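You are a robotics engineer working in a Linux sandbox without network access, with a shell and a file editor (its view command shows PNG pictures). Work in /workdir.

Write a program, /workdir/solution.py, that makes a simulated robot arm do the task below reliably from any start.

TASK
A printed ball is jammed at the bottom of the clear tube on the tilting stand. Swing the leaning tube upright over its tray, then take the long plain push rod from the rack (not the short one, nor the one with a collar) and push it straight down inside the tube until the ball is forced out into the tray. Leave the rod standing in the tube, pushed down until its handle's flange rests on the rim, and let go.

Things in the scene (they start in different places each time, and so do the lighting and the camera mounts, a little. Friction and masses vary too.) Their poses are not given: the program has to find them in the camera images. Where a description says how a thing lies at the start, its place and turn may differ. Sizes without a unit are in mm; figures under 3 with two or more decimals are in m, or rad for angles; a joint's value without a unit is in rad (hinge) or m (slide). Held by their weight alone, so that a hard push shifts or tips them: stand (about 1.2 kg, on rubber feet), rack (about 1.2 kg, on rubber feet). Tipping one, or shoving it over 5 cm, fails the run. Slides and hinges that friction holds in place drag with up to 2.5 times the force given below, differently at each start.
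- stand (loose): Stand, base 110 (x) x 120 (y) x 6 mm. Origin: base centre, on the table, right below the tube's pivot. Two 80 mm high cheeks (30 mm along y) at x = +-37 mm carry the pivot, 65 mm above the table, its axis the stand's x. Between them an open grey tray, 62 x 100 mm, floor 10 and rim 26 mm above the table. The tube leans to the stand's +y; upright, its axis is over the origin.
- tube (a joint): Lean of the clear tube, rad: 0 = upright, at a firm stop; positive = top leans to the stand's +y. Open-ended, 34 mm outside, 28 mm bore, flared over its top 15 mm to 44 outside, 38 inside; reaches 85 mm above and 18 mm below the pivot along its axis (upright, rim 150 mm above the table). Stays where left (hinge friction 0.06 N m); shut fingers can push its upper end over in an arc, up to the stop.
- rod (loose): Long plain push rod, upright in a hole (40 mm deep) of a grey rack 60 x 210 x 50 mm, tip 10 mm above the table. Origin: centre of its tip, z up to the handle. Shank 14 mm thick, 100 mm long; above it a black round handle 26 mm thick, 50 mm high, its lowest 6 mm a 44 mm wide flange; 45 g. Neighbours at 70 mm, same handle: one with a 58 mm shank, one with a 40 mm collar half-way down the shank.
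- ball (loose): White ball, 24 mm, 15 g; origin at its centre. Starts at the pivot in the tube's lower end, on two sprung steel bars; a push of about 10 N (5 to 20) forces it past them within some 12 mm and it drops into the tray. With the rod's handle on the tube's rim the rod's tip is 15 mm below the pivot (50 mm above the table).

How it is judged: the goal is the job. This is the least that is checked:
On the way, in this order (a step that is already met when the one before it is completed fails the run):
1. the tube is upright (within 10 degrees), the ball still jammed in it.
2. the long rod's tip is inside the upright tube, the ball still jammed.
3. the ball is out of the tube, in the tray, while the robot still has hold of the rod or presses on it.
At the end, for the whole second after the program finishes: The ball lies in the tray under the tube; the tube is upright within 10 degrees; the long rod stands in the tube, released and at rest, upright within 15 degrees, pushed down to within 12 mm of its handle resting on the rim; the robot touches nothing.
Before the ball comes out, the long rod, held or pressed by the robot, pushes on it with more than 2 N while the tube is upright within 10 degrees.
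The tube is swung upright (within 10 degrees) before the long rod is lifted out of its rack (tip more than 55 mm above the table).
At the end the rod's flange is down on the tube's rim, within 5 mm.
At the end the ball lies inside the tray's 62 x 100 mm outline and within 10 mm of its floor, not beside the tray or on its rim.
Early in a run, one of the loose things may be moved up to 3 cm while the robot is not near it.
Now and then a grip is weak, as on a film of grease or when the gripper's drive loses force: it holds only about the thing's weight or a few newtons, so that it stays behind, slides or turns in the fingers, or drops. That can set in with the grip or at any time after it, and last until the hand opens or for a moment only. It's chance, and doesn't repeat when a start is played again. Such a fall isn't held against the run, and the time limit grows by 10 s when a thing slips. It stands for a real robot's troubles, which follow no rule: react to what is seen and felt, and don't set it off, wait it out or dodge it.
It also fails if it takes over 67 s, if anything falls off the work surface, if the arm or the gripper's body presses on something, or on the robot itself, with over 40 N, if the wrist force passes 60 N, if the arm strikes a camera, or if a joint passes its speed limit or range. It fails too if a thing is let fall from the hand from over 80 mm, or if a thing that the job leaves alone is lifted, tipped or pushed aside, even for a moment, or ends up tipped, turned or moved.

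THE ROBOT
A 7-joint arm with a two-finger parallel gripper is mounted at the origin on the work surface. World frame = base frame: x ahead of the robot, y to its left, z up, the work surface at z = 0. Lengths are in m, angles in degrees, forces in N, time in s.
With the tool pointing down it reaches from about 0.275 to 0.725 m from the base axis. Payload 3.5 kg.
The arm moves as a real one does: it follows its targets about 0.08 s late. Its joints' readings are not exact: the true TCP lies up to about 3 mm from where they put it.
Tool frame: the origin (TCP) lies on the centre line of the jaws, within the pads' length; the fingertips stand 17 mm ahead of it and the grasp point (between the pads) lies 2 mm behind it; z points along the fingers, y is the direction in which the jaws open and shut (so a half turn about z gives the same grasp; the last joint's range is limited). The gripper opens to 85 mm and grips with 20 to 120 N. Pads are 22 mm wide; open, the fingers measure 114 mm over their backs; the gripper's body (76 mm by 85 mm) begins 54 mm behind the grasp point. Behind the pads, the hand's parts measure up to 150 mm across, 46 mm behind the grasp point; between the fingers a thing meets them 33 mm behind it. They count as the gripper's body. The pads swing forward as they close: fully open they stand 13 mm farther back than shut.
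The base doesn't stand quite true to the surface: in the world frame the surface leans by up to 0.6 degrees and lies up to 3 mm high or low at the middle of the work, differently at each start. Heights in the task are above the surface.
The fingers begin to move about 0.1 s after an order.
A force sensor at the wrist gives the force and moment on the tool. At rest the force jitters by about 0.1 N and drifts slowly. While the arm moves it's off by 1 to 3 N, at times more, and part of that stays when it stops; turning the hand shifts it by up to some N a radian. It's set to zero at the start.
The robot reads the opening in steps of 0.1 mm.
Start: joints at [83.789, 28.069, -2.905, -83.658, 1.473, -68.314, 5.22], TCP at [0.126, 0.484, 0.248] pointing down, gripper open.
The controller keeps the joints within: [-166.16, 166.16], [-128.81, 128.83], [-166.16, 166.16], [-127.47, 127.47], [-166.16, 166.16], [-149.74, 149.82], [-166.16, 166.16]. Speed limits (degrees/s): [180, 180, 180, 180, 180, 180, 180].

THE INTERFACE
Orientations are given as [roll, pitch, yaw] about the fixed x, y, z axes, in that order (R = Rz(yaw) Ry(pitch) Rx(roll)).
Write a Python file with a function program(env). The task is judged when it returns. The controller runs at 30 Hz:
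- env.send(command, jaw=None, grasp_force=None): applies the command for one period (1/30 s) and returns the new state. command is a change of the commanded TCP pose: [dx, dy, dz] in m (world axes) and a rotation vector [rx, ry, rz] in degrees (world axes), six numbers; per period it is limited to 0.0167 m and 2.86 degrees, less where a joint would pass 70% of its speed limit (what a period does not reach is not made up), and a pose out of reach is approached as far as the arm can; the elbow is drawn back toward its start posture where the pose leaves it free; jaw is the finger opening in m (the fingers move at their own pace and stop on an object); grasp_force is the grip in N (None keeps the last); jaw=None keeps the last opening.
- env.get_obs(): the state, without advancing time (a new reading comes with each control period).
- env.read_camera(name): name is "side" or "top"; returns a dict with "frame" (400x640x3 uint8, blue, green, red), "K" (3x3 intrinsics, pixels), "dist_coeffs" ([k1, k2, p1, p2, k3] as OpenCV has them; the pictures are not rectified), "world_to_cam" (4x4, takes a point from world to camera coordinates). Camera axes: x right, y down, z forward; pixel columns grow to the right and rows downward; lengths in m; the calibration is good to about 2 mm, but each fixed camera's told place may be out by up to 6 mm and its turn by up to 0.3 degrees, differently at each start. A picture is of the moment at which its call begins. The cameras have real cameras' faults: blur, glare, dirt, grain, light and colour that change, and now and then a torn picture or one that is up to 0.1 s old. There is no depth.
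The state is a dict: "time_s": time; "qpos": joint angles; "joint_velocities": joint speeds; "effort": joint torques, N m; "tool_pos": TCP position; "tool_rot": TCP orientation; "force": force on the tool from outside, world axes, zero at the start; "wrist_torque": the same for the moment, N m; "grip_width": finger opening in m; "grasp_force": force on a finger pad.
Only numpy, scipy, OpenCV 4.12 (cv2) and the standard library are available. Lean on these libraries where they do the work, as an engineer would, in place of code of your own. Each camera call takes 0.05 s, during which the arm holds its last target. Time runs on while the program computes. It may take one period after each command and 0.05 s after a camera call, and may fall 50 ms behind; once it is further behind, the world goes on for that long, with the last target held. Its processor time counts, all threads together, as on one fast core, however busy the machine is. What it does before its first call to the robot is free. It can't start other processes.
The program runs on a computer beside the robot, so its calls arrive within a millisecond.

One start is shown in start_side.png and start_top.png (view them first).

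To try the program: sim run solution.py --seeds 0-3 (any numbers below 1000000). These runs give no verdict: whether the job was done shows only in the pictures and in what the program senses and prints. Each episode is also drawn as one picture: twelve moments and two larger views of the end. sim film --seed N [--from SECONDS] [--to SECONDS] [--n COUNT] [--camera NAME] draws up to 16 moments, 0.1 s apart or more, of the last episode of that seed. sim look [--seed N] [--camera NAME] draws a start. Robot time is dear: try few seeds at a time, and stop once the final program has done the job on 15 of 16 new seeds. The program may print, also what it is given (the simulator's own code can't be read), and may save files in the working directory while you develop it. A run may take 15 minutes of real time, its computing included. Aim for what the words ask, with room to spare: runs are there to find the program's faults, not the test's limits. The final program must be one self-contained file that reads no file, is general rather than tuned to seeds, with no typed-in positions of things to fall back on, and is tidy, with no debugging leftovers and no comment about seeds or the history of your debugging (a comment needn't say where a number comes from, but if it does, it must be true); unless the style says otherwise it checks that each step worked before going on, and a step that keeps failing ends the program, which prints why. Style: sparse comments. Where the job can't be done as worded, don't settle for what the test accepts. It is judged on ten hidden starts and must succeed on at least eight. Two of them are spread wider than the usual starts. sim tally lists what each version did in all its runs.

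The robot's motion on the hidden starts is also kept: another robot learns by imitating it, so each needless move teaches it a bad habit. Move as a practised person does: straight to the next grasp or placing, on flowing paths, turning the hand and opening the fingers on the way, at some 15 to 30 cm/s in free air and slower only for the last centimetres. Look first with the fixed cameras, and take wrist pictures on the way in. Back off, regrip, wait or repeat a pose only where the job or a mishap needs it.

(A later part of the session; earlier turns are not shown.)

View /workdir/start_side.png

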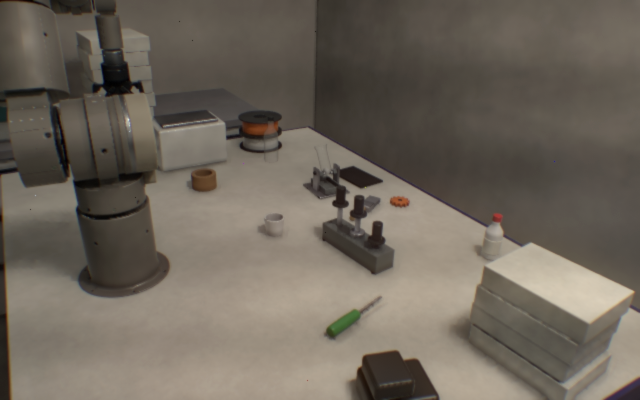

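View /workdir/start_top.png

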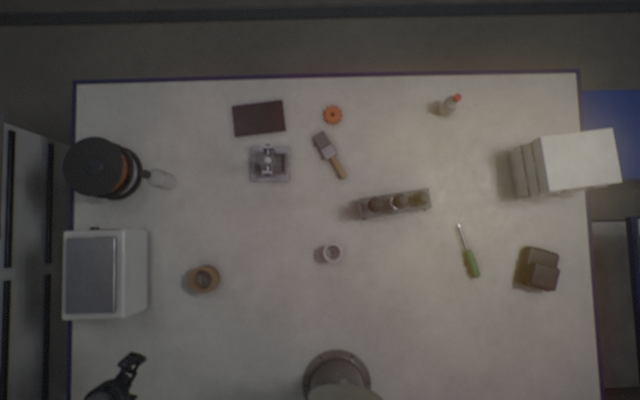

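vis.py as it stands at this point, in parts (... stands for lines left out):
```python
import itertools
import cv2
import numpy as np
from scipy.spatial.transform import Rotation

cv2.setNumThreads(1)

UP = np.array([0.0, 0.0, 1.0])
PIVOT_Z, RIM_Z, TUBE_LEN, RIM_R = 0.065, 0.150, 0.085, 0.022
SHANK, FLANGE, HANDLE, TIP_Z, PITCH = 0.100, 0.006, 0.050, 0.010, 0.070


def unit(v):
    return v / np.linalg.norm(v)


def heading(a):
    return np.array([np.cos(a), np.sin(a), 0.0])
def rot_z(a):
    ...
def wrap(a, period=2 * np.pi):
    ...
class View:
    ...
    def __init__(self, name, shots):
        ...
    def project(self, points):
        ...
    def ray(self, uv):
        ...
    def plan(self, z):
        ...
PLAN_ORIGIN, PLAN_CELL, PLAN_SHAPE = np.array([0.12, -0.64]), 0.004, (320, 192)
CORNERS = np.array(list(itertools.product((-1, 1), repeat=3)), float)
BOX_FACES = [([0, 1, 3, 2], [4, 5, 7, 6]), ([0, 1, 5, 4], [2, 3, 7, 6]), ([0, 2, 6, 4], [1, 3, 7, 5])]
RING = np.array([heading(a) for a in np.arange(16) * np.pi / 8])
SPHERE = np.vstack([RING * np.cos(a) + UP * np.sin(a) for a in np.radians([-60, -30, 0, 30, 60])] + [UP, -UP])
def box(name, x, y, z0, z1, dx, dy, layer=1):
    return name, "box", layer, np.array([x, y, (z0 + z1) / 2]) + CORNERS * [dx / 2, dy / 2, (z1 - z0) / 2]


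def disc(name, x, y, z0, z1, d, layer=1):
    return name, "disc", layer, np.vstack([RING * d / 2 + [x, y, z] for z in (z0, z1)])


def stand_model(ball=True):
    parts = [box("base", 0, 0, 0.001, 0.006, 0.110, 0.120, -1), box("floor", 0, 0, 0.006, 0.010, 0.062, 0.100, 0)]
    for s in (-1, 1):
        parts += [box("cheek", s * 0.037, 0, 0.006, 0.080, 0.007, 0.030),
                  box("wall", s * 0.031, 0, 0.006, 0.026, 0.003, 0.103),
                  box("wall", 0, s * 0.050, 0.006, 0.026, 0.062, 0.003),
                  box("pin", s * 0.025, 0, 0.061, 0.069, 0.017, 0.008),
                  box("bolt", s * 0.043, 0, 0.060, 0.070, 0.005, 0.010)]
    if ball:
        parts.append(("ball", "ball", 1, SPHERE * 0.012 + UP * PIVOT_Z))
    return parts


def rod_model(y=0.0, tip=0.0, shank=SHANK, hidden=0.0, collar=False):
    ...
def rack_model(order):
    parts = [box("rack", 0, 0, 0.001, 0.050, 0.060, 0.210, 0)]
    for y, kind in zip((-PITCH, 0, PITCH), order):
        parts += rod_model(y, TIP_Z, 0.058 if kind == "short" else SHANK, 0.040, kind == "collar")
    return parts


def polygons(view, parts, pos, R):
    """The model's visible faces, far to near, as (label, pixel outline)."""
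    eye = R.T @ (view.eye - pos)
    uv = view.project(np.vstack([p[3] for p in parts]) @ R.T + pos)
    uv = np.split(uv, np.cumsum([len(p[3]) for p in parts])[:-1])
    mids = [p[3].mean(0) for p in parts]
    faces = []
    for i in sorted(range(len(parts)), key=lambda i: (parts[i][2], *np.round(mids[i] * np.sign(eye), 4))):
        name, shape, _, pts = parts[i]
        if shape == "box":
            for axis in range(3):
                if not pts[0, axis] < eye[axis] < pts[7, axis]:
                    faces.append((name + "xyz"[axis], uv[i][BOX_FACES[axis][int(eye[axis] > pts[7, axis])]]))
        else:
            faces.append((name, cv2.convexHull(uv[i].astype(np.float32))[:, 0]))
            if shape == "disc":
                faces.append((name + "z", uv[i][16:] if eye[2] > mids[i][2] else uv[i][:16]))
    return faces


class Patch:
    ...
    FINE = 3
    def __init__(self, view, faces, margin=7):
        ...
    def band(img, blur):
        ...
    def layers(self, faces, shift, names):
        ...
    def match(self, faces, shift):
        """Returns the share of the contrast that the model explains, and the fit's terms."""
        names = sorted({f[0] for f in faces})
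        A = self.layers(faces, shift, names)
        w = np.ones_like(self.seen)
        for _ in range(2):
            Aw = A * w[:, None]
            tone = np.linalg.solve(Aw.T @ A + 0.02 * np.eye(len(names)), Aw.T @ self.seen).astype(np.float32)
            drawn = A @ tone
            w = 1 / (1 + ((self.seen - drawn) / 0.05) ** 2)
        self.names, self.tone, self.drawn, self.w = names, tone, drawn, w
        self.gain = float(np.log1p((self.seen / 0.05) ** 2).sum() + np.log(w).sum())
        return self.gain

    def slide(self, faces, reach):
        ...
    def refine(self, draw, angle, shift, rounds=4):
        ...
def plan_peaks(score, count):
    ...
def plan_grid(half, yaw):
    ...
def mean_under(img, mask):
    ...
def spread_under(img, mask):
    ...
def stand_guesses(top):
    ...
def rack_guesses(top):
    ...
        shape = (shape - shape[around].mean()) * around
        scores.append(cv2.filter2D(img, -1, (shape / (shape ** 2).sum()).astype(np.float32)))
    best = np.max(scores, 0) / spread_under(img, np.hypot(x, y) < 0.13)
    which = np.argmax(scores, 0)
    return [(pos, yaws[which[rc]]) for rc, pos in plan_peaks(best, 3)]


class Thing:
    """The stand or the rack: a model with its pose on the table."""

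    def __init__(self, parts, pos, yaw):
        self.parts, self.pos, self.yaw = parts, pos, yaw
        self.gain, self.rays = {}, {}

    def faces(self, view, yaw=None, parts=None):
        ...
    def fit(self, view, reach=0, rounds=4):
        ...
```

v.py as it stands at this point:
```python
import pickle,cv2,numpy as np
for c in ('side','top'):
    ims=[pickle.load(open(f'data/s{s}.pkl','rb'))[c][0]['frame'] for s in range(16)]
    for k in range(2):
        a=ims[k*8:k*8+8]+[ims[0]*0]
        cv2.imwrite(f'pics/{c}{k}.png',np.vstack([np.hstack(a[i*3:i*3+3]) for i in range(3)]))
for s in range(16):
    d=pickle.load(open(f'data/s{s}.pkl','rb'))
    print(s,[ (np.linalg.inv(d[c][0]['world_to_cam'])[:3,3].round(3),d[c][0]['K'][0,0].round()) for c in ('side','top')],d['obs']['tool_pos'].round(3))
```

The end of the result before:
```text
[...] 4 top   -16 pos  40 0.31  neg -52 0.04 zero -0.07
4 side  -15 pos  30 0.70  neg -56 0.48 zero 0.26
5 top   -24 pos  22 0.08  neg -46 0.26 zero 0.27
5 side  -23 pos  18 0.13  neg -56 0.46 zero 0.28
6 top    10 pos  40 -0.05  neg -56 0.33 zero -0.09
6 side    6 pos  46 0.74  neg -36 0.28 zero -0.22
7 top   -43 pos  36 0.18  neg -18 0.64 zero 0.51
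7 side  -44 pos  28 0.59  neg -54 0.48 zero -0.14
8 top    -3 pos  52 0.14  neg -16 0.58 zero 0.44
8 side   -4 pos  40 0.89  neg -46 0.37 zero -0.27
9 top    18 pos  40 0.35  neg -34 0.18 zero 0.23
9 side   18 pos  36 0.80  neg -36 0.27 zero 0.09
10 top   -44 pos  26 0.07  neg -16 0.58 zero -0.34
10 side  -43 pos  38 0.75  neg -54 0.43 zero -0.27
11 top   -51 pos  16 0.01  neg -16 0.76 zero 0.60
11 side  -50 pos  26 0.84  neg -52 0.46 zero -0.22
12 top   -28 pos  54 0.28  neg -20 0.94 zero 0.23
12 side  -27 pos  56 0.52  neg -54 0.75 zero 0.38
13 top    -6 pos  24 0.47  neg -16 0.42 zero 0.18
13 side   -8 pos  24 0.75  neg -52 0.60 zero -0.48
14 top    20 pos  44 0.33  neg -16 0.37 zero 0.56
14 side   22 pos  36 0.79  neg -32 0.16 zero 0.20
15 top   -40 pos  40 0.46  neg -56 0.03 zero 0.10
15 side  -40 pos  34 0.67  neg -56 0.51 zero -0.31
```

```bash
cd /workdir; python3 - <<'E'
s=open('vis.py').read()
a=s.index("def stand_model");b=s.index("def polygons")
s=s[:a]+'''def stand_model():
    parts = [box("base", 0, 0, 0, 0.006, 0.110, 0.120, -1), box("floor", 0, 0, 0.006, 0.010, 0.062, 0.100, 0),
             ("ball", "ball", 1, SPHERE * 0.012 + UP * PIVOT_Z)]
    for s in (-1, 1):
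        parts += [box("cheek", s * 0.037, 0, 0.006, 0.080, 0.006, 0.030),
                  box("wall", s * 0.030, 0, 0.006, 0.026, 0.002, 0.100),
                  box("wall", 0, s * 0.049, 0.006, 0.026, 0.062, 0.002),
                  box("pin", s * 0.025, 0, 0.058, 0.072, 0.017, 0.014),
                  box("bolt", s * 0.043, 0, 0.060, 0.070, 0.005, 0.010)]
    return parts


def handle_model(y, neck):
    return [disc("flange", 0, y, neck, neck + FLANGE, 0.044), disc("handle", 0, y, neck + FLANGE, neck + HANDLE, 0.026)]


def rack_model(short, collars=()):
    parts = [box("rack", 0, 0, 0, 0.050, 0.060, 0.210, 0)]
    for slot in SLOTS:
        y, neck = slot * PITCH, TIP_Z + (0.058 if slot == short else SHANK)
        parts += handle_model(y, neck)
        if slot in collars:
            parts += [disc(f"shade{slot}", 0, y, 0.05, 0.05, 0.042), disc(f"collar{slot}", 0, y, 0.058, 0.064, 0.040)]
        parts.append(disc("stub" if slot == short else "shank", 0, y, 0.064 if slot in collars else 0.05, neck, 0.014))
    return parts


'''+s[b:]
s=s.replace("0.010, 0.070\n","0.010, 0.070\nSLOTS = (-1, 0, 1)\n")
s=s.replace("        self.gain = float(np.log1p((self.seen / 0.05) ** 2).sum() + np.log(w).sum())\n        return self.gain","        self.score = float(1 + np.log(w).sum() / np.log1p((self.seen / 0.05) ** 2).sum())\n        return self.score")
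s=s[:s.index("class Thing")]+'''def meet(rays, z):
    """The point nearest to the cameras' rays and, with more weight, to the height z."""
    A, b = 4 * np.outer(UP, UP), 4 * z * UP
    for eye, d in rays:
        across = np.eye(3) - np.outer(d, d)
        A, b = A + across, b + across @ eye
    return np.linalg.solve(A, b)


class Thing:
    """The stand or the rack: a model and its pose as the cameras have it."""
    MID = 0.05

    def __init__(self, parts, pos, yaw):
        self.parts, self.pos, self.yaw = parts, pos, yaw
        self.shift = {"top": np.zeros(2), "side": np.zeros(2)}
        self.score = {}

    def faces(self, view, yaw=None, parts=None):
        return polygons(view, parts or self.parts, self.pos, rot_z(self.yaw if yaw is None else yaw))

    def fit(self, view, reach, rounds=4):
        faces = self.faces(view)
        patch = Patch(view, faces, 7 + reach)
        yaw, shift = patch.refine(lambda a: self.faces(view, a), self.yaw, patch.slide(faces, reach), rounds)
        return patch, yaw, shift

    def settle(self, views):
        """Fits the pose to both views; what the cameras disagree by is kept as a shift in each."""
        pixels, yaws = [], []
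        for view in views:
            patch, self.yaw, shift = self.fit(view, 4 if view.name == "top" else 8)
            self.score[view.name] = patch.score
            pixels.append(view.project(self.pos + self.MID * UP) + shift)
            yaws.append(self.yaw)
        self.pos = meet([(v.eye, v.ray(uv)) for v, uv in zip(views, pixels)], self.MID) - self.MID * UP
        self.yaw = float(np.average(yaws, weights=[max(self.score[v.name], 0.01) ** 2 for v in views]))
        self.shift = {v.name: uv - v.project(self.pos + self.MID * UP) for v, uv in zip(views, pixels)}


def tube_edges(view, stand, lean):
    """How clearly the clear tube's two outlines show as dark lines at this lean, up to 1."""
    axis = rot_z(stand.yaw) @ [0, np.sin(lean), np.cos(lean)]
    along = np.linspace(0.028, TUBE_LEN, 20)
    centre = stand.pos + PIVOT_Z * UP + along[:, None] * axis
    sight = centre[10] - view.eye
    radius = np.interp(along, [0.070, TUBE_LEN], [0.0165, 0.0215]) \\
        + np.array([[-1.7], [0], [1.7]]) * np.linalg.norm(sight) / view.K[0, 0]
    points = centre + np.vstack([radius, -radius])[..., None] * unit(np.cross(axis, sight))
    uv = (view.project(points) + stand.shift[view.name]).astype(np.float32)
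    grey = np.log(np.maximum(cv2.remap(view.grey, uv, None, cv2.INTER_CUBIC), 0) + 5).reshape(2, 3, -1)
    return float(np.tanh(((grey[:, 0] + grey[:, 2]) / 2 - grey[:, 1]) / 0.04).mean())


def find_stand(top, side):
    yaws = np.radians(np.arange(-90, 90, 15))
    for pos in stand_guesses(top):
        stand = Thing(stand_model(), pos, 0.0)
        patch = Patch(top, stand.faces(top, np.pi / 4))
        stand.yaw = max(yaws, key=lambda a: patch.match(stand.faces(top, a), 0))
        stand.settle((top, side))
        if min(stand.score.values()) > 0.08 and sum(stand.score.values()) > 0.36:
            # The stand looks the same after a half turn; only the tube's lean tells its +y. Where the tube
            # leans along the line of sight that hardly shows, and the side to the robot's left is tried first.
            edges = [max(tube_edges(side, stand, s * a) for a in np.radians(np.arange(22, 50, 3))) for s in (1, -1)]
            shows = abs(heading(stand.yaw) @ unit(stand.pos - side.eye))
            if (edges[0] - edges[1]) * shows + 0.4 * np.cos(stand.yaw) < 0:
                stand.yaw = wrap(stand.yaw + np.pi)
            return stand
    return None


def collar_evidence(view, rack):
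    """For each tall rod, how strongly a bright collar with its shadow shows at its foot."""
    tall = [s for s in SLOTS if s != rack.short]
    faces = rack.faces(view, parts=rack_model(rack.short, tall))
    patch = Patch(view, faces, 10)
    names = sorted({f[0] for f in faces})
    A = patch.layers(faces, rack.shift[view.name], names)
    marks = []
    for slot in tall:
        cols = [names.index(n) for n in (f"collar{slot}z", f"collar{slot}", f"shade{slot}z")]
        marks.append(A[:, cols] @ ([0.4, 0.3, 0] if view.name == "top" else [0.1, 0.2, -0.15]))
        A[:, names.index("rackz")] += A[:, cols].sum(1)
        A[:, cols] = 0
    A = np.column_stack([A, *marks])
    cov = np.linalg.inv(A.T @ A + 0.02 * np.eye(A.shape[1]))
    strength = (cov @ (A.T @ patch.seen) / np.sqrt(np.diag(cov)))[-2:]
    return dict(zip(tall, strength))


def find_rack(top, side):
    for pos, yaw in rack_guesses(top):
        rack = Thing(rack_model(None), pos, yaw)
        rack.settle((top, side))
        scores = dict.fromkeys(SLOTS, 0.0)
        for view in (top, side):
            patch = Patch(view, rack.faces(view), 12)
            for slot in SLOTS:
                faces = rack.faces(view, parts=rack_model(slot))
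                scores[slot] += patch.match(faces, rack.shift[view.name])
        rack.scores = scores
        rack.short = max(scores, key=scores.get)
        rack.parts = rack_model(rack.short)
        rack.settle((top, side))
        if min(rack.score.values()) > 0.08 and sum(rack.score.values()) > 0.36:
            seen = [collar_evidence(view, rack) for view in (top, side)]
            rack.collar = {slot: seen[0][slot] + seen[1][slot] for slot in seen[0]}
            return rack
    return None
'''
open('vis.py','w').write(s)
E
cat > t6.py <<'E'
import pickle,time
from vis import *
truth=['lcs','cls','lsc','csl','lcs','scl','slc','cls','lsc','slc','scl','lcs','lsc','slc','scl','slc']
for s in range(16):
  d=pickle.load(open(f'data/s{s}.pkl','rb'))
  for sl in(slice(0,3),slice(4,5)):
    t0=time.time();top=View('top',d['top'][sl]); side=View('side',d['side'][sl]); t1=time.time()
    S=find_stand(top,side);t2=time.time();R=find_rack(top,side);t3=time.time()
    f=lambda T:'%s %5.1f %s %s'%((T.pos*1e3).round(1),np.degrees(T.yaw),np.round(list(T.score.values()),2),np.round(list(T.shift.values()),1).ravel())
    c=list(R.collar.values())
    print(s,'%.2f %.2f %.2f'%(t1-t0,t2-t1,t3-t2),f(S),'|',f(R),truth[s][min(R.collar,key=R.collar.get)+1],round(abs(c[0]-c[1]),2),np.round(list(R.scores.values()),2))
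E
export OMP_NUM_THREADS=1 OPENBLAS_NUM_THREADS=1; python3 t6.py
cat > rec.py <<'E'
import pickle,time,os,numpy as np
class Rec:
    def __init__(s,env): s.env=env; s.log=[]; s.shots=[]
    def get_obs(s): return s.env.get_obs()
    def send(s,c,jaw=None,grasp_force=None):
        o=s.env.send(c,jaw=jaw,grasp_force=grasp_force); s.log.append((np.array(c),jaw,o)); return o
    def read_camera(s,n):
        o=s.env.get_obs(); r=s.env.read_camera(n); s.shots.append((n,o,r)); return r
    def save(s):
        pickle.dump((s.log,s.shots),open('/workdir/data/r_%d_%d.pkl'%(time.time()*1000,os.getpid()),'wb'))
E
cat > e1.py <<'E'
import sys; sys.path.insert(0,'/workdir')
from vis import *
from rec import Rec
def program(env):
    env=Rec(env)
    v=[View(n,[env.read_camera(n) for _ in range(3)]) for n in('top','side')]
    S=find_stand(*v); print(S.pos,S.yaw,env.get_obs()['time_s'])
    o=env.get_obs(); st={'p':o['tool_pos'].copy(),'R':Rotation.from_euler('xyz',o['tool_rot'],degrees=True)}
    def step(p,R,jaw=None):
        o=env.send(np.r_[p-st['p'],(R*st['R'].inv()).as_rotvec(degrees=True)],jaw=jaw); st['p']=p;st['R']=R; return o
    def go(p,R,T,jaw=None):
        p0,R0=st['p'],st['R']; r=(R*R0.inv()).as_rotvec()
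        for u in np.linspace(0,1,int(T*30)+1)[1:]:
            u=u*u*(3-2*u); o=step(p0+(p-p0)*u,Rotation.from_rotvec(r*u)*R0,jaw)
        return o
    R=Rotation.from_euler('xyz',[np.pi,0,S.yaw]); W=lambda y,z:S.pos+rot_z(S.yaw)@[0,y,z]
    go(W(.105,.22),R,2.2,0); go(W(.105,.105),R,1); o=go(st['p'],R,.5); print(o['tool_pos']-st['p'],o['force'],o['tool_rot'],o['qpos'])
    env.read_camera('side');env.read_camera('top')
    f0=o['force']; a=np.radians(55); ey=rot_z(S.yaw)[:,1]
    go(W(.085*np.sin(a)+.022*np.cos(a)+.008,.065+.085*np.cos(a)-.022*np.sin(a)+.003),R,.5)
    while a>-.2:
        a-=(.05 if a>.2 else .015)/30/.088
        o=step(W(.085*np.sin(a)+.022*np.cos(a)+.008,.065+.085*np.cos(max(a,0))-.022*np.sin(max(a,0))+.003),R)
        f=rot_z(-S.yaw)@(o['force']-f0)
        print('%.2f %.1f'%(o['time_s'],np.degrees(a)),(rot_z(-S.yaw)@(o['tool_pos']-S.pos)*1e3).round(1),(rot_z(-S.yaw)@(st['p']-S.pos)*1e3).round(1),f.round(2))
        if f[1]>4.5:break
    for i in range(8):
        o=step(st['p'],R); print((rot_z(-S.yaw)@(o['tool_pos']-S.pos)*1e3).round(1),(rot_z(-S.yaw)@(o['force']-f0)).round(2))
    env.read_camera('side');env.read_camera('top')
    go(st['p']+ey*.008,R,.3);o=go(st['p'],R,.3);print(rot_z(-S.yaw)@(o['force']-f0))
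    env.read_camera('side');env.read_camera('top')
    env.save()
E
sim run e1.py --seeds 1 --film
```

```text
0 0.07 0.19 0.29 [552.6  61.2  -0.7] -25.9 [0.39 0.35] [-0.1 -0.8 -0.6  1.2] | [ 522.3 -220.5   -0.7] -22.3 [0.41 0.31] [-0.2 -0.8 -0.7  1.3] l 1.65 [0.36 0.36 0.65]
0 0.00 0.15 0.25 [552.5  61.1  -0.7] -26.1 [0.4  0.35] [-0.1 -0.8 -0.6  1.2] | [ 522.3 -220.5   -0.7] -22.2 [0.41 0.31] [-0.2 -0.7 -0.7  1.3] l 1.65 [0.36 0.36 0.64]
1 0.05 0.16 0.25 [564.8 127.8  -1.5]  23.3 [0.35 0.35] [-1.8  1.4  2.2  2.1] | [ 580.6 -217.1   -1.7]  25.3 [0.58 0.39] [-2.2  1.1  2.5  2.4] l 1.34 [0.51 0.65 0.95]
1 0.00 0.18 0.33 [564.8 127.9  -1.5]  23.5 [0.34 0.35] [-1.9  1.4  2.2  2.1] | [ 580.6 -217.2   -1.7]  25.3 [0.57 0.4 ] [-2.2  1.1  2.5  2.5] l 1.34 [0.5  0.64 0.94]
2 0.06 0.17 0.23 [4.658e+02 2.501e+02 1.000e-01]  -2.0 [0.29 0.38] [ 0.3 -0.4 -0.5 -0.1] | [ 5.757e+02 -1.603e+02  4.000e-01] -10.5 [0.64 0.28] [ 0.6 -0.5 -0.8 -0.5] l 1.7 [0.62 0.91 0.66]
2 0.00 0.16 0.23 [4.658e+02 2.502e+02 1.000e-01]  -2.1 [0.28 0.38] [ 0.3 -0.4 -0.4 -0.1] | [ 5.757e+02 -1.602e+02  4.000e-01] -10.5 [0.6  0.28] [ 0.6 -0.5 -0.8 -0.5] l 1.74 [0.59 0.88 0.63]
3 0.06 0.20 0.26 [412.1 178.2  -1.6]  36.8 [0.22 0.26] [-1.  -0.3  0.2  2.5] | [ 462.3 -213.9   -0.9]  -8.7 [0.45 0.31] [-0.4 -0.5 -0.3  1.6] l 4.15 [0.31 0.75 0.36]
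3 0.00 0.20 0.26 [412.1 178.1  -1.6]  36.6 [0.22 0.26] [-1.  -0.4  0.2  2.5] | [ 462.3 -214.    -0.9]  -8.7 [0.45 0.3 ] [-0.4 -0.5 -0.3  1.6] l 4.4 [0.3  0.75 0.37]
4 0.06 0.16 0.25 [ 5.437e+02  1.774e+02 -1.000e-01] -15.5 [0.44 0.44] [ 0.2 -0.5 -0.5  0.2] | [ 648.3 -186.4   -0. ]  -6.9 [0.4  0.37] [-0.2  0.4  0.5 -0.1] l 1.81 [0.34 0.37 0.69]
4 0.00 0.17 0.26 [ 5.438e+02  1.776e+02 -1.000e-01] -15.6 [0.44 0.43] [ 0.2 -0.5 -0.5  0.2] | [ 648.3 -186.4   -0. ]  -6.8 [0.39 0.36] [-0.2  0.3  0.5 -0.1] l 1.97 [0.34 0.36 0.67]
5 0.05 0.19 0.26 [6.46e+02 8.35e+01 2.00e-01] -24.2 [0.4  0.18] [ 0.1  0.  -0.  -0.2] | [ 4.484e+02 -2.396e+02 -4.000e-01] -25.4 [0.48 0.22] [-0.4  0.1  0.3  0.6] l 0.74 [0.7  0.46 0.46]
5 0.00 0.18 0.26 [6.46e+02 8.35e+01 2.00e-01] -23.8 [0.4  0.18] [ 0.1  0.  -0.  -0.3] | [ 4.484e+02 -2.396e+02 -4.000e-01] -25.5 [0.48 0.22] [-0.4  0.1  0.4  0.6] l 0.73 [0.7  0.46 0.45]
6 0.05 0.17 0.29 [522.5 135.2   1. ]   9.4 [0.39 0.32] [ 0.4  0.6  0.4 -1.5] | [ 517.9 -231.7    1.1]  33.8 [0.36 0.43] [ 0.7  0.4  0.  -1.8] l 1.37 [0.82 0.4  0.42]
6 0.00 0.17 0.28 [522.5 135.    1. ]   9.3 [0.36 0.32] [ 0.4  0.6  0.3 -1.5] | [ 517.8 -231.7    1.1]  33.7 [0.35 0.43] [ 0.7  0.4  0.  -1.8] l 1.31 [0.81 0.37 0.39]
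7 0.05 0.18 0.25 [5.708e+02 1.502e+02 4.000e-01] -43.9 [0.37 0.29] [ 0.8 -0.8 -1.1 -0.5] | [ 4.622e+02 -1.663e+02  1.000e-01] -19.5 [0.47 0.28] [ 0.6 -0.8 -1.2 -0. ] l 1.32 [0.42 0.46 0.7 ]
7 0.00 0.16 0.26 [5.709e+02 1.505e+02 4.000e-01] -44.0 [0.34 0.29] [ 0.8 -0.8 -1.1 -0.5] | [ 4.622e+02 -1.663e+02  1.000e-01] -19.6 [0.46 0.28] [ 0.6 -0.8 -1.1 -0. ] l 1.32 [0.41 0.46 0.7 ]
8 0.05 0.16 0.26 [452.  174.2  -1. ]  -3.3 [0.37 0.47] [-0.6 -0.4 -0.   1.6] | [ 438.6 -225.5   -0.8]  -0.9 [0.34 0.47] [-0.7 -0.1  0.3  1.4] l 1.05 [0.35 0.87 0.41]
8 0.00 0.17 0.27 [452.1 174.2  -1. ]  -3.2 [0.34 0.47] [-0.6 -0.4 -0.1  1.6] | [ 438.6 -225.6   -0.8]  -0.9 [0.34 0.47] [-0.7 -0.1  0.3  1.4] l 1.06 [0.35 0.85 0.4 ]
9 0.05 0.17 0.27 [573.5 179.7  -0.8]  18.0 [0.37 0.32] [ 0.4 -2.1 -2.   1.4] | [ 534.3 -283.    -0.6] -38.6 [0.41 0.33] [ 0.4 -1.7 -2.1  1.5] l 0.61 [0.63 0.33 0.3 ]
9 0.00 0.17 0.27 [573.4 180.   -0.9]  17.9 [0.31 0.33] [ 0.3 -2.  -1.9  1.4] | [ 534.4 -282.9   -0.6] -38.5 [0.38 0.33] [ 0.4 -1.7 -2.1  1.5] l 0.52 [0.59 0.31 0.29]
10 0.05 0.18 0.23 [558.   60.2   0.9] -44.2 [0.3  0.22] [ 0.9 -0.4 -0.8 -1.4] | [ 441.6 -198.6    0.8]  -4.4 [0.45 0.21] [ 0.9 -0.3 -0.8 -1.3] l 1.65 [0.64 0.36 0.41]
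10 0.00 0.12 0.19 [557.9  60.3   0.9] -44.1 [0.3  0.24] [ 0.9 -0.3 -0.8 -1.4] | [ 441.6 -198.5    0.8]  -4.4 [0.44 0.21] [ 0.9 -0.3 -0.8 -1.3] l 1.56 [0.64 0.36 0.41]
11 0.04 0.12 0.19 [5.036e+02 1.157e+02 4.000e-01] -51.0 [0.4  0.49] [-0.2  0.9  0.9 -0.6] | [ 6.460e+02 -2.161e+02  6.000e-01] -14.6 [0.4  0.36] [-0.2  1.1  1.2 -1.2] l 1.44 [0.31 0.3  0.61]
11 0.00 0.12 0.19 [5.039e+02 1.161e+02 3.000e-01] -50.8 [0.41 0.53] [-0.2  0.8  0.8 -0.5] | [ 6.457e+02 -2.162e+02  6.000e-01] -14.5 [0.35 0.35] [-0.2  1.1  1.2 -1.2] l 1.51 [0.29 0.29 0.61]
12 0.04 0.11 0.18 [ 5.646e+02  2.871e+02 -3.000e-01] -28.4 [0.53 0.26] [ 0.7 -1.9 -1.8  0.6] | [ 4.583e+02 -1.113e+02  1.000e-01] -16.5 [0.24 0.38] [ 0.8 -1.3 -1.7  0.1] l 1.1 [0.33 0.66 0.36]
12 0.00 0.12 0.17 [ 5.645e+02  2.875e+02 -3.000e-01] -28.4 [0.53 0.28] [ 0.8 -1.9 -1.8  0.6] | [ 4.583e+02 -1.113e+02  1.000e-01] -16.5 [0.24 0.39] [ 0.8 -1.3 -1.7  0.1] l 0.87 [0.33 0.67 0.36]
13 0.04 0.12 0.19 [617.4 264.   -0.9]  -6.5 [0.34 0.47] [-0.1 -1.  -0.7  1.3] | [ 564.  -276.9   -0.8]  12.5 [0.51 0.41] [-0.1 -0.9 -0.9  1.5] l 1.57 [0.79 0.45 0.49]
13 0.00 0.12 0.20 [617.5 264.2  -0.9]  -6.5 [0.33 0.46] [-0.1 -1.  -0.7  1.3] | [ 563.9 -276.8   -0.8]  12.6 [0.45 0.41] [-0.2 -0.9 -0.8  1.6] l 1.55 [0.78 0.42 0.46]
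14 0.05 0.18 0.27 [658.2 261.8  -0.9]  20.6 [0.33 0.45] [-0.7 -0.1  0.3  1.3] | [ 566.2 -280.7   -0.6]  -4.5 [0.4  0.38] [-0.4 -0.1  0.1  1. ] l 1.28 [0.8  0.31 0.33]
14 0.00 0.18 0.29 [658.5 261.7  -0.9]  20.7 [0.32 0.45] [-0.6 -0.1  0.2  1.3] | [ 566.2 -280.8   -0.6]  -4.5 [0.39 0.38] [-0.4 -0.1  0.1  1. ] l 1.21 [0.79 0.31 0.32]
15 0.05 0.15 0.28 [524.  244.4  -1. ] -40.0 [0.46 0.44] [-0.7 -0.2  0.2  1.5] | [ 443.2 -205.5   -1.4]  -9.6 [0.31 0.33] [-0.8 -0.7 -0.3  2.4] l 0.68 [0.65 0.34 0.34]
15 0.00 0.16 0.28 [524.  244.4  -1. ] -40.0 [0.47 0.44] [-0.7 -0.2  0.2  1.5] | [ 443.2 -205.5   -1.4]  -9.6 [0.32 0.34] [-0.8 -0.7 -0.3  2.4] l 0.67 [0.66 0.34 0.35]
seed 1: ran (9.7 s, 0.07 s of it while the program computed)
  peaks (forces smoothed over 0.04 s; joint_speed as a share of its limit): {'wrist_N': 8.46, 'joint_speed': 0.21}
  printed:
    [ 0.56477694  0.1277775  -0.00150712] 0.4082098404493433 0.3667
    [ 0.00126009 -0.00046062  0.00017826] [-0.84519259  0.47902461 -0.13400374] [ 1.79891697e+02 -7.54211020e-03  2.33104399e+01] [ 31.09915211  46.81455489  -4.10757221 -77.79053076   3.50083232
     -55.52029379   2.9918455 ]
    4.70 53.9 [ 1.1 88.9 99.8] [ -0.   89.6 100.3] [ 0.1  -1.23 -0.51]
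    4.73 52.8 [ 0.9 88.7 99.5] [  0.   89.  101.8] [-0.21 -0.3  -0.07]
    4.77 51.7 [ 1.  88.6 99.6] [  0.   88.4 103.4] [ 0.5  -0.19 -0.04]
    4.80 50.7 [  0.5  88.3 100. ] [  0.   87.7 104.9] [0.72 0.11 0.1 ]
    4.83 49.6 [ -0.4  87.9 100.8] [ -0.   87.  106.4] [-0.3  -0.03 -0.18]
    4.87 48.5 [ -0.9  87.1 102.3] [  0.   86.2 107.9] [ 0.11 -0.17 -0.23]
    4.90 47.4 [ -1.   86.3 104.1] [ -0.   85.5 109.3] [-0.55 -0.11 -0.14]
    4.93 46.3 [ -0.7  85.4 106.1] [  0.   84.7 110.8] [-0.72 -0.43 -0.13]
    4.97 45.2 [ -0.2  84.6 108.1] [  0.   83.8 112.2] [-0.7  -1.5   0.36]
    5.00 44.1 [  0.2  83.8 110.1] [  0.   83.  113.7] [-0.97 -0.67  0.85]
    5.03 43.1 [  0.5  83.  111.9] [ -0.   82.1 115.1] [-0.4  -0.54  0.89]
    5.07 42.0 [  0.7  82.2 113.5] [  0.   81.2 116.5] [-0.63 -0.28  0.18]
    5.10 40.9 [  0.8  81.3 115. ] [  0.   80.3 117.9] [0.35 0.07 0.17]
    5.13 39.8 [  0.8  80.4 116.4] [ -0.   79.3 119.2] [ 0.57 -0.42  0.47]
    5.17 38.7 [  0.7  79.5 117.8] [ -0.   78.3 120.6] [-0.28 -0.36  0.59]
    5.20 37.6 [  0.7  78.5 119.1] [  0.   77.3 121.9] [-0.17 -0.07  0.27]
    5.23 36.6 [  0.7  77.6 120.5] [  0.   76.3 123.2] [ 0.8   0.71 -0.38]
    5.27 35.5 [  0.8  76.5 121.8] [  0.   75.2 124.5] [ 0.28 -0.22 -0.79]
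    5.30 34.4 [  0.8  75.5 123.1] [  0.   74.2 125.7] [-0.64 -0.6   0.44]
    5.33 33.3 [  0.8  74.4 124.4] [  0.   73.1 127. ] [-0.72 -0.33  0.08]
    5.37 32.2 [  0.8  73.4 125.7] [  0.   71.9 128.2] [-0.45 -0.51  0.01]
    5.40 31.1 [  0.9  72.3 127. ] [ -0.   70.8 129.4] [-0.52 -0.75 -0.25]
    5.43 30.0 [  0.9  71.1 128.2] [  0.   69.6 130.6] [-0.2  -0.67 -0.73]
    5.47 29.0 [  0.9  70.  129.4] [  0.   68.4 131.7] [-0.3  -0.34  0.1 ]
    5.50 27.9 [  0.9  68.9 130.6] [ -0.   67.2 132.9] [-0.4   0.46 -0.86]
    5.53 26.8 [  0.9  67.9 131.7] [  0.   65.9 134. ] [ 0.54  0.54 -0.56]
    5.57 25.7 [  0.8  66.9 132.7] [ -0.   64.7 135.1] [ 1.52  0.65 -0.49]
    5.60 24.6 [  0.8  65.7 133.8] [ -0.   63.4 136.1] [-0.12  1.69 -1.43]
    5.63 23.5 [  0.9  64.4 135. ] [  0.   62.1 137.1] [ 0.33  1.27 -0.67]
    5.67 22.4 [  0.9  63.  136.1] [  0.   60.8 138.2] [-0.09  0.37 -0.98]
    5.70 21.4 [  0.9  61.6 137.1] [ -0.   59.4 139.1] [-0.77  0.8  -1.07]
    5.73 20.3 [  0.9  60.3 138.2] [  0.   58.1 140.1] [-0.24  1.95 -0.41]
    5.77 19.2 [  0.9  58.9 139.2] [  0.   56.7 141. ] [-0.17  1.11 -0.59]
    5.80 18.1 [  0.9  57.5 140.2] [  0.   55.3 142. ] [-0.15  0.79 -0.75]
    5.83 17.0 [  0.9  56.1 141.1] [  0.   53.9 142.8] [-0.17  1.03 -0.35]
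    5.87 15.9 [  0.9  54.7 142.1] [ -0.   52.5 143.7] [-0.42  0.95 -0.36]
    5.90 14.8 [  0.9  53.3 142.9] [  0.   51.  144.5] [-0.91  1.95 -0.46]
    5.93 13.8 [  0.9  51.9 143.8] [ -0.   49.6 145.3] [-0.5   1.41 -0.32]
    5.97 12.7 [  0.9  50.4 144.7] [  0.   48.1 146.1] [-1.72  1.4  -0.49]
    6.00 11.6 [  0.9  48.9 145.5] [ -0.   46.6 146.8] [-1.89  0.74  0.42]
    6.03 10.5 [  0.9  47.5 146.2] [  0.   45.1 147.6] [-0.85  0.48  0.98]
    6.07 10.2 [  0.9  46.  147. ] [ -0.   44.7 147.8] [-0.31  0.39  1.14]
    6.10 9.9 [  0.9  44.5 147.7] [  0.   44.2 148. ] [-0.86  1.44  0.34]
    6.13 9.5 [  0.9  43.2 148.2] [ -0.   43.8 148.2] [-0.64  0.99  0.41]
    6.17 9.2 [  1.   42.5 148.5] [ -0.   43.3 148.4] [-1.28  0.63  0.68]
    6.20 8.9 [  0.9  42.3 148.6] [ -0.   42.9 148.6] [-1.41  1.48  0.64]
    6.23 8.6 [  0.9  42.3 148.7] [  0.   42.4 148.8] [-1.26  1.74  0.38]
    6.27 8.2 [  0.9  42.1 148.7] [  0.   41.9 149. ] [-1.28  1.71  0.58]
    6.30 7.9 [  0.8  41.9 148.8] [ -0.   41.5 149.2] [-1.05  1.64  0.17]
    6.33 7.6 [  0.8  41.5 149. ] [  0.   41.  149.4] [-1.21  1.77  0.17]
    6.37 7.3 [  0.8  41.  149.2] [ -0.   40.6 149.5] [-1.29  1.62  0.09]
    6.40 6.9 [  0.9  40.5 149.4] [ -0.   40.1 149.7] [-1.06  1.91  0.92]
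    6.43 6.6 [  0.9  39.9 149.7] [ -0.   39.6 149.9] [-0.68  1.65  0.63]
    6.47 6.3 [  0.9  39.4 149.9] [  0.   39.2 150.1] [-1.    1.13  0.13]
    6.50 6.0 [  0.9  38.9 150.1] [  0.   38.7 150.3] [-0.85  0.6   0.23]
    6.53 5.6 [  0.9  38.4 150.3] [ -0.   38.2 150.4] [-0.76  1.1   0.5 ]
    6.57 5.3 [  0.9  37.9 150.5] [  0.   37.8 150.6] [-0.8   1.57  0.55]
    6.60 5.0 [  0.9  37.4 150.6] [ -0.   37.3 150.8] [-0.83  1.25  0.26]
    6.63 4.6 [  0.9  37.  150.8] [ -0.   36.8 150.9] [-0.77  0.94  0.81]
    6.67 4.3 [  0.9  36.5 151. ] [ -0.   36.3 151.1] [-1.27  1.15  1.15]
    6.70 4.0 [  0.9  36.  151.1] [  0.   35.9 151.3] [-2.1   0.78  1.15]
    6.73 3.7 [  0.9  35.5 151.3] [  0.   35.4 151.4] [-1.6   0.7   1.08]
    6.77 3.3 [  0.9  35.  151.5] [ -0.   34.9 151.6] [-1.44  0.93  1.01]
    6.80 3.0 [  0.9  34.6 151.6] [ -0.   34.4 151.7] [-1.23  1.5   0.16]
    6.83 2.7 [  0.9  34.1 151.8] [ -0.   34.  151.9] [-1.2   1.65  0.03]
    6.87 2.4 [  0.9  33.6 151.9] [ -0.   33.5 152. ] [-0.62  1.51  0.69]
    6.90 2.0 [  0.9  33.1 152.1] [  0.   33.  152.2] [-1.18  1.17  0.44]
    6.93 1.7 [  0.9  32.6 152.2] [  0.   32.5 152.3] [-1.52  1.49  0.8 ]
    6.97 1.4 [  0.9  32.2 152.4] [ -0.   32.1 152.4] [-1.32  1.56  1.33]
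    7.00 1.1 [  0.9  31.7 152.5] [  0.   31.6 152.6] [-1.14  1.01  1.05]
    7.03 0.7 [  0.9  31.2 152.7] [ -0.   31.1 152.7] [-1.09  0.93  0.89]
    7.07 0.4 [  0.9  30.7 152.8] [ -0.   30.6 152.8] [-1.31  0.47  0.93]
    7.10 0.1 [  0.9  30.2 152.9] [ -0.   30.1 153. ] [-1.74  1.26  1.08]
    7.13 -0.2 [  0.9  29.8 153.1] [  0.   29.7 153. ] [-1.63  1.56  1.37]
    7.17 -0.6 [  0.9  29.3 153.2] [  0.   29.2 153. ] [-1.67  1.67  0.7 ]
    7.20 -0.9 [  1.   28.8 153.3] [ -0.   28.7 153. ] [-1.87  1.3   0.71]
    7.23 -1.2 [  1.   28.3 153.3] [  0.   28.2 153. ] [-1.68  0.97  0.94]
    7.27 -1.5 [  1.   28.  153.3] [ -0.   27.7 153. ] [-2.21  2.68  1.85]
    7.30 -1.9 [  1.   27.9 153.3] [ -0.   27.2 153. ] [-2.44  3.6   2.41]
    7.33 -2.2 [  1.   27.8 153.2] [ -0.   26.7 153. ] [-2.67  4.71  3.38]
    [  1.   27.6 153.2] [-3.02  5.76  4.23]
    [  1.1  27.4 153.2] [-2.87  6.07  4.87]
    [  1.1  27.2 153.3] [-2.99  6.47  5.28]
    [  1.1  27.2 153.3] [-3.29  6.18  4.96]
    [  1.2  27.2 153.4] [-3.5   6.3   4.51]
    [  1.2  27.2 153.4] [-3.72  6.24  3.91]
    [  1.2  27.3 153.4] [-3.96  6.17  3.8 ]
    [  1.2  27.2 153.4] [-3.89  6.07  3.63]
    [-0.2715497  -0.13831094  0.67245891]
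seed 1 drawn, picture: /workdir/pics/film_18_1.png
1 run
```

View /workdir/pics/film_18_1.png

```bash
cd /workdir; python3 - <<'E'
import pickle,glob,cv2,numpy as np
from vis import *
log,sh=pickle.load(open(sorted(glob.glob('data/r_*'))[-1],'rb'))
o=[]
for n,ob,r in sh[6:]:
    v=View(n,[r]); u=v.project([.565,.128,.17 if n=='side' else .1]); h=60 if n=='side' else 100
    o.append(cv2.resize(cv2.getRectSubPix(r['frame'],(2*h,2*h),tuple(u.round())),(600,600),interpolation=cv2.INTER_CUBIC))
cv2.imwrite('pics/a.png',np.vstack([np.hstack(o[0::2]),np.hstack(o[1::2])]))
p=np.cumsum([l[0][:3] for l in log],0); q=np.array([l[2]['tool_pos'] for l in log]); f=np.array([l[2]['force'] for l in log])
for i in range(0,100,3): print(log[i][2]['time_s'],((q[i]-q[0]-p[i])*1e3).round(1),(log[i][0][:3]*3e4).round(),f[i].round(1),log[i][2]['grip_width'],log[i][2]['grasp_force'])
E
```

View /workdir/pics/a.png

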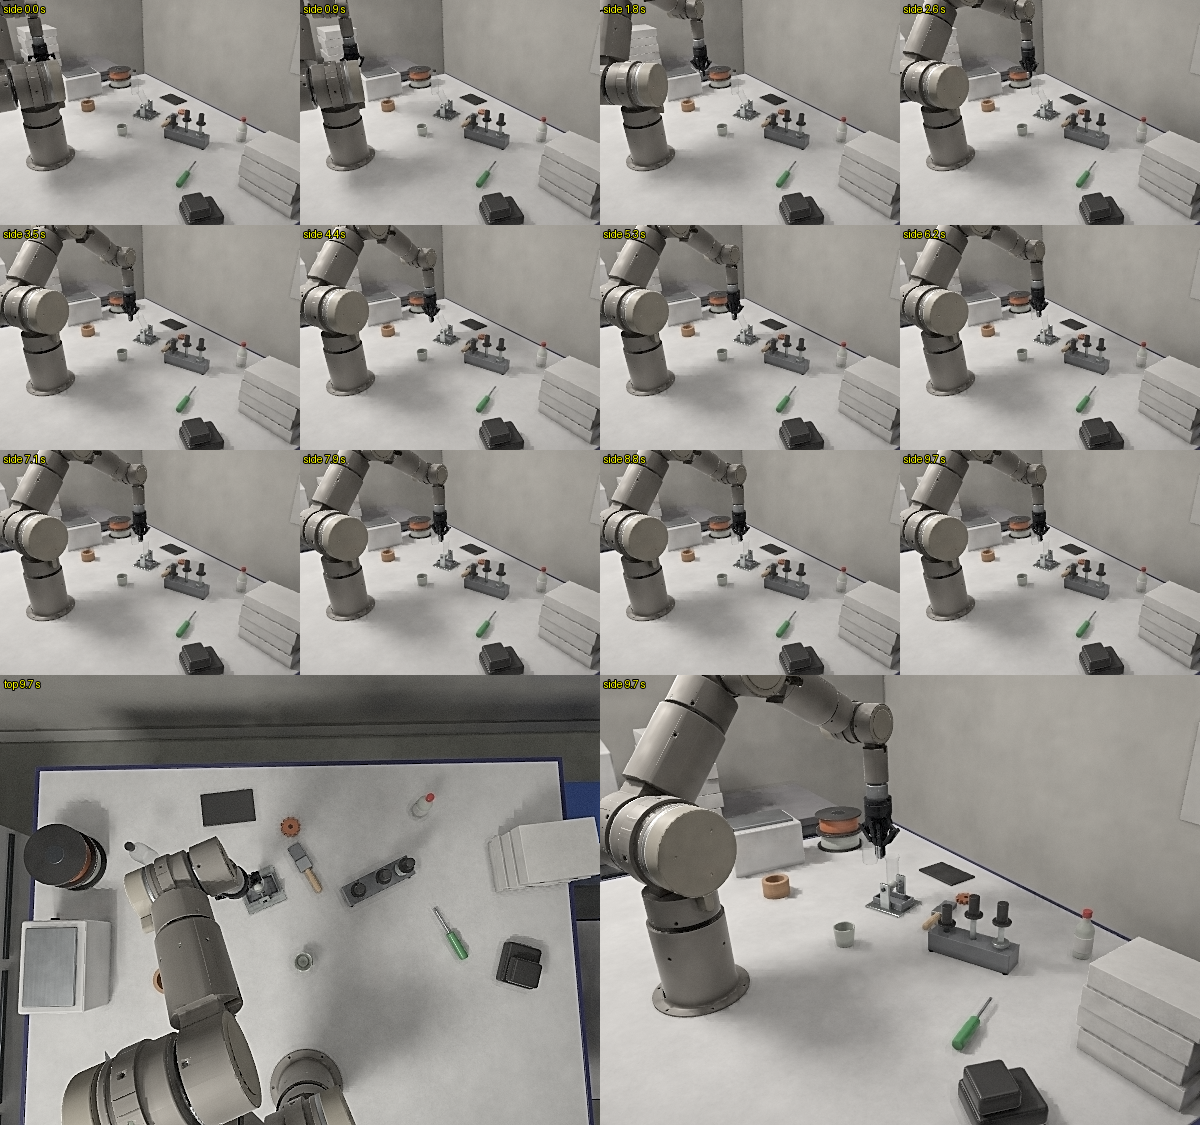

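```text
0.4 [-0.3  0.2  0. ] [ 8. -5. -1.] [0.1 0.1 0.1] 0.085442 0.0
0.5 [-4.   2.7  0.4] [ 55. -36.  -4.] [-0.8  0.9 -0. ] 0.08199100000000001 0.0
0.6 [-6.9  6.   1.6] [ 97. -63.  -7.] [-0.4  1.3  0. ] 0.068663 0.0
0.7 [-8.6  6.6  1.4] [134. -87. -10.] [-0.1  0.1 -1.7] 0.054145000000000006 0.0
0.8 [-10.5   7.4   1.4] [ 167. -109.  -12.] [-0.9 -0.5  0.1] 0.038794 0.0
0.9 [-12.3   8.6   1.5] [ 195. -128.  -14.] [-0.5  1.1  0.1] 0.022848 0.0
1.0 [-13.9   9.6   1.7] [ 219. -143.  -16.] [-0.4 -0.4  1.5] 0.0071400000000000005 0.0
1.1 [-15.4  10.6   1.9] [ 239. -156.  -18.] [-2.3  0.5 -0.5] 0.0 0.0
1.2 [-16.5  11.5   3.2] [ 254. -166.  -19.] [-0.3  0.2 -0.7] 0.0 0.0
1.3 [-17.4  11.8   3.5] [ 264. -173.  -20.] [-1.1  0.7  2.9] 0.0 0.0
1.4 [-18.8  10.7   2.5] [ 270. -176.  -20.] [ 1.   0.9 -1.2] 0.0 0.0
1.5 [-18.9  10.9   2.6] [ 272. -177.  -20.] [-0.6  0.2 -0.4] 0.0 0.0
1.6 [-18.3  11.4   2.5] [ 269. -175.  -20.] [-1.6  3.3 -2.1] 0.0 0.0
1.7 [-18.   10.9   2.4] [ 261. -171.  -19.] [-2.2 -1.1 -0.9] 0.0 0.0
1.8 [-17.2  10.2   2.2] [ 249. -163.  -18.] [-2.   1.9  2. ] 0.0 0.0
1.9 [-15.5   8.2   2.3] [ 233. -152.  -17.] [0.  0.6 2. ] 0.0 0.0
2.0 [-14.    6.9   2.1] [ 212. -138.  -16.] [-0.4  0.4 -0.9] 0.0 0.0
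2.1 [-12.7   6.2   1.6] [ 186. -122.  -14.] [-0.5  0.3 -0.6] 0.0 0.0
2.2 [-10.8   4.9   1.1] [ 156. -102.  -12.] [ 0.9  1.3 -1.9] 0.0 0.0
2.3 [-8.2  3.1  0.8] [122. -80.  -9.] [1.  0.4 0.4] 0.0 0.0
2.4 [-5.4  1.2  0.4] [ 83. -54.  -6.] [ 0.2 -1.   1.3] 0.0 0.0
2.5 [-2.2 -0.4  0.2] [ 40. -26.  -3.] [ 0.1  0.4 -0.1] 0.0 0.0
2.6 [ 0.8 -1.3  0.3] [  0.   0. -11.] [-0.6  0.3 -0. ] 0.0 0.0
2.7 [ 1.5 -0.3  5. ] [  0.   0. -71.] [-0.7 -0.2  1.2] 0.0 0.0
2.8 [ 2.1  1.  10.2] [   0.    0. -117.] [-0.9  0.2  2.2] 0.0 0.0
2.9 [ 1.4  0.4 11.7] [   0.    0. -149.] [-1.6  0.6  0.5] 0.0 0.0
3.0 [ 0.9  0.1 12.4] [   0.    0. -168.] [-1.9 -0.5 -0.2] 0.0 0.0
3.1 [ 0.9  0.1 12.8] [   0.    0. -172.] [-0.8 -0.3 -0.3] 0.0 0.0
3.2 [ 0.7  0.1 12.1] [   0.    0. -163.] [ 0.8 -0.  -1.5] 0.0 0.0
3.3 [ 0.5  0.1 10.3] [   0.    0. -140.] [-0.8  0.7 -0.9] 0.0 0.0
3.4 [ 0.3 -0.1  7.5] [   0.    0. -103.] [-0.4 -0.8 -0.2] 0.0 0.0
3.5 [ 0.2 -0.2  3.9] [  0.   0. -53.] [-1.1  0.3 -1.3] 0.0 0.0
3.6 [ 0.4 -0.4 -0. ] [0. 0. 0.] [-0.6  0.  -1.4] 0.0 0.0
3.7 [ 1.1 -0.5 -0.3] [0. 0. 0.] [-0.6 -0.  -0.2] 0.0 0.0
```

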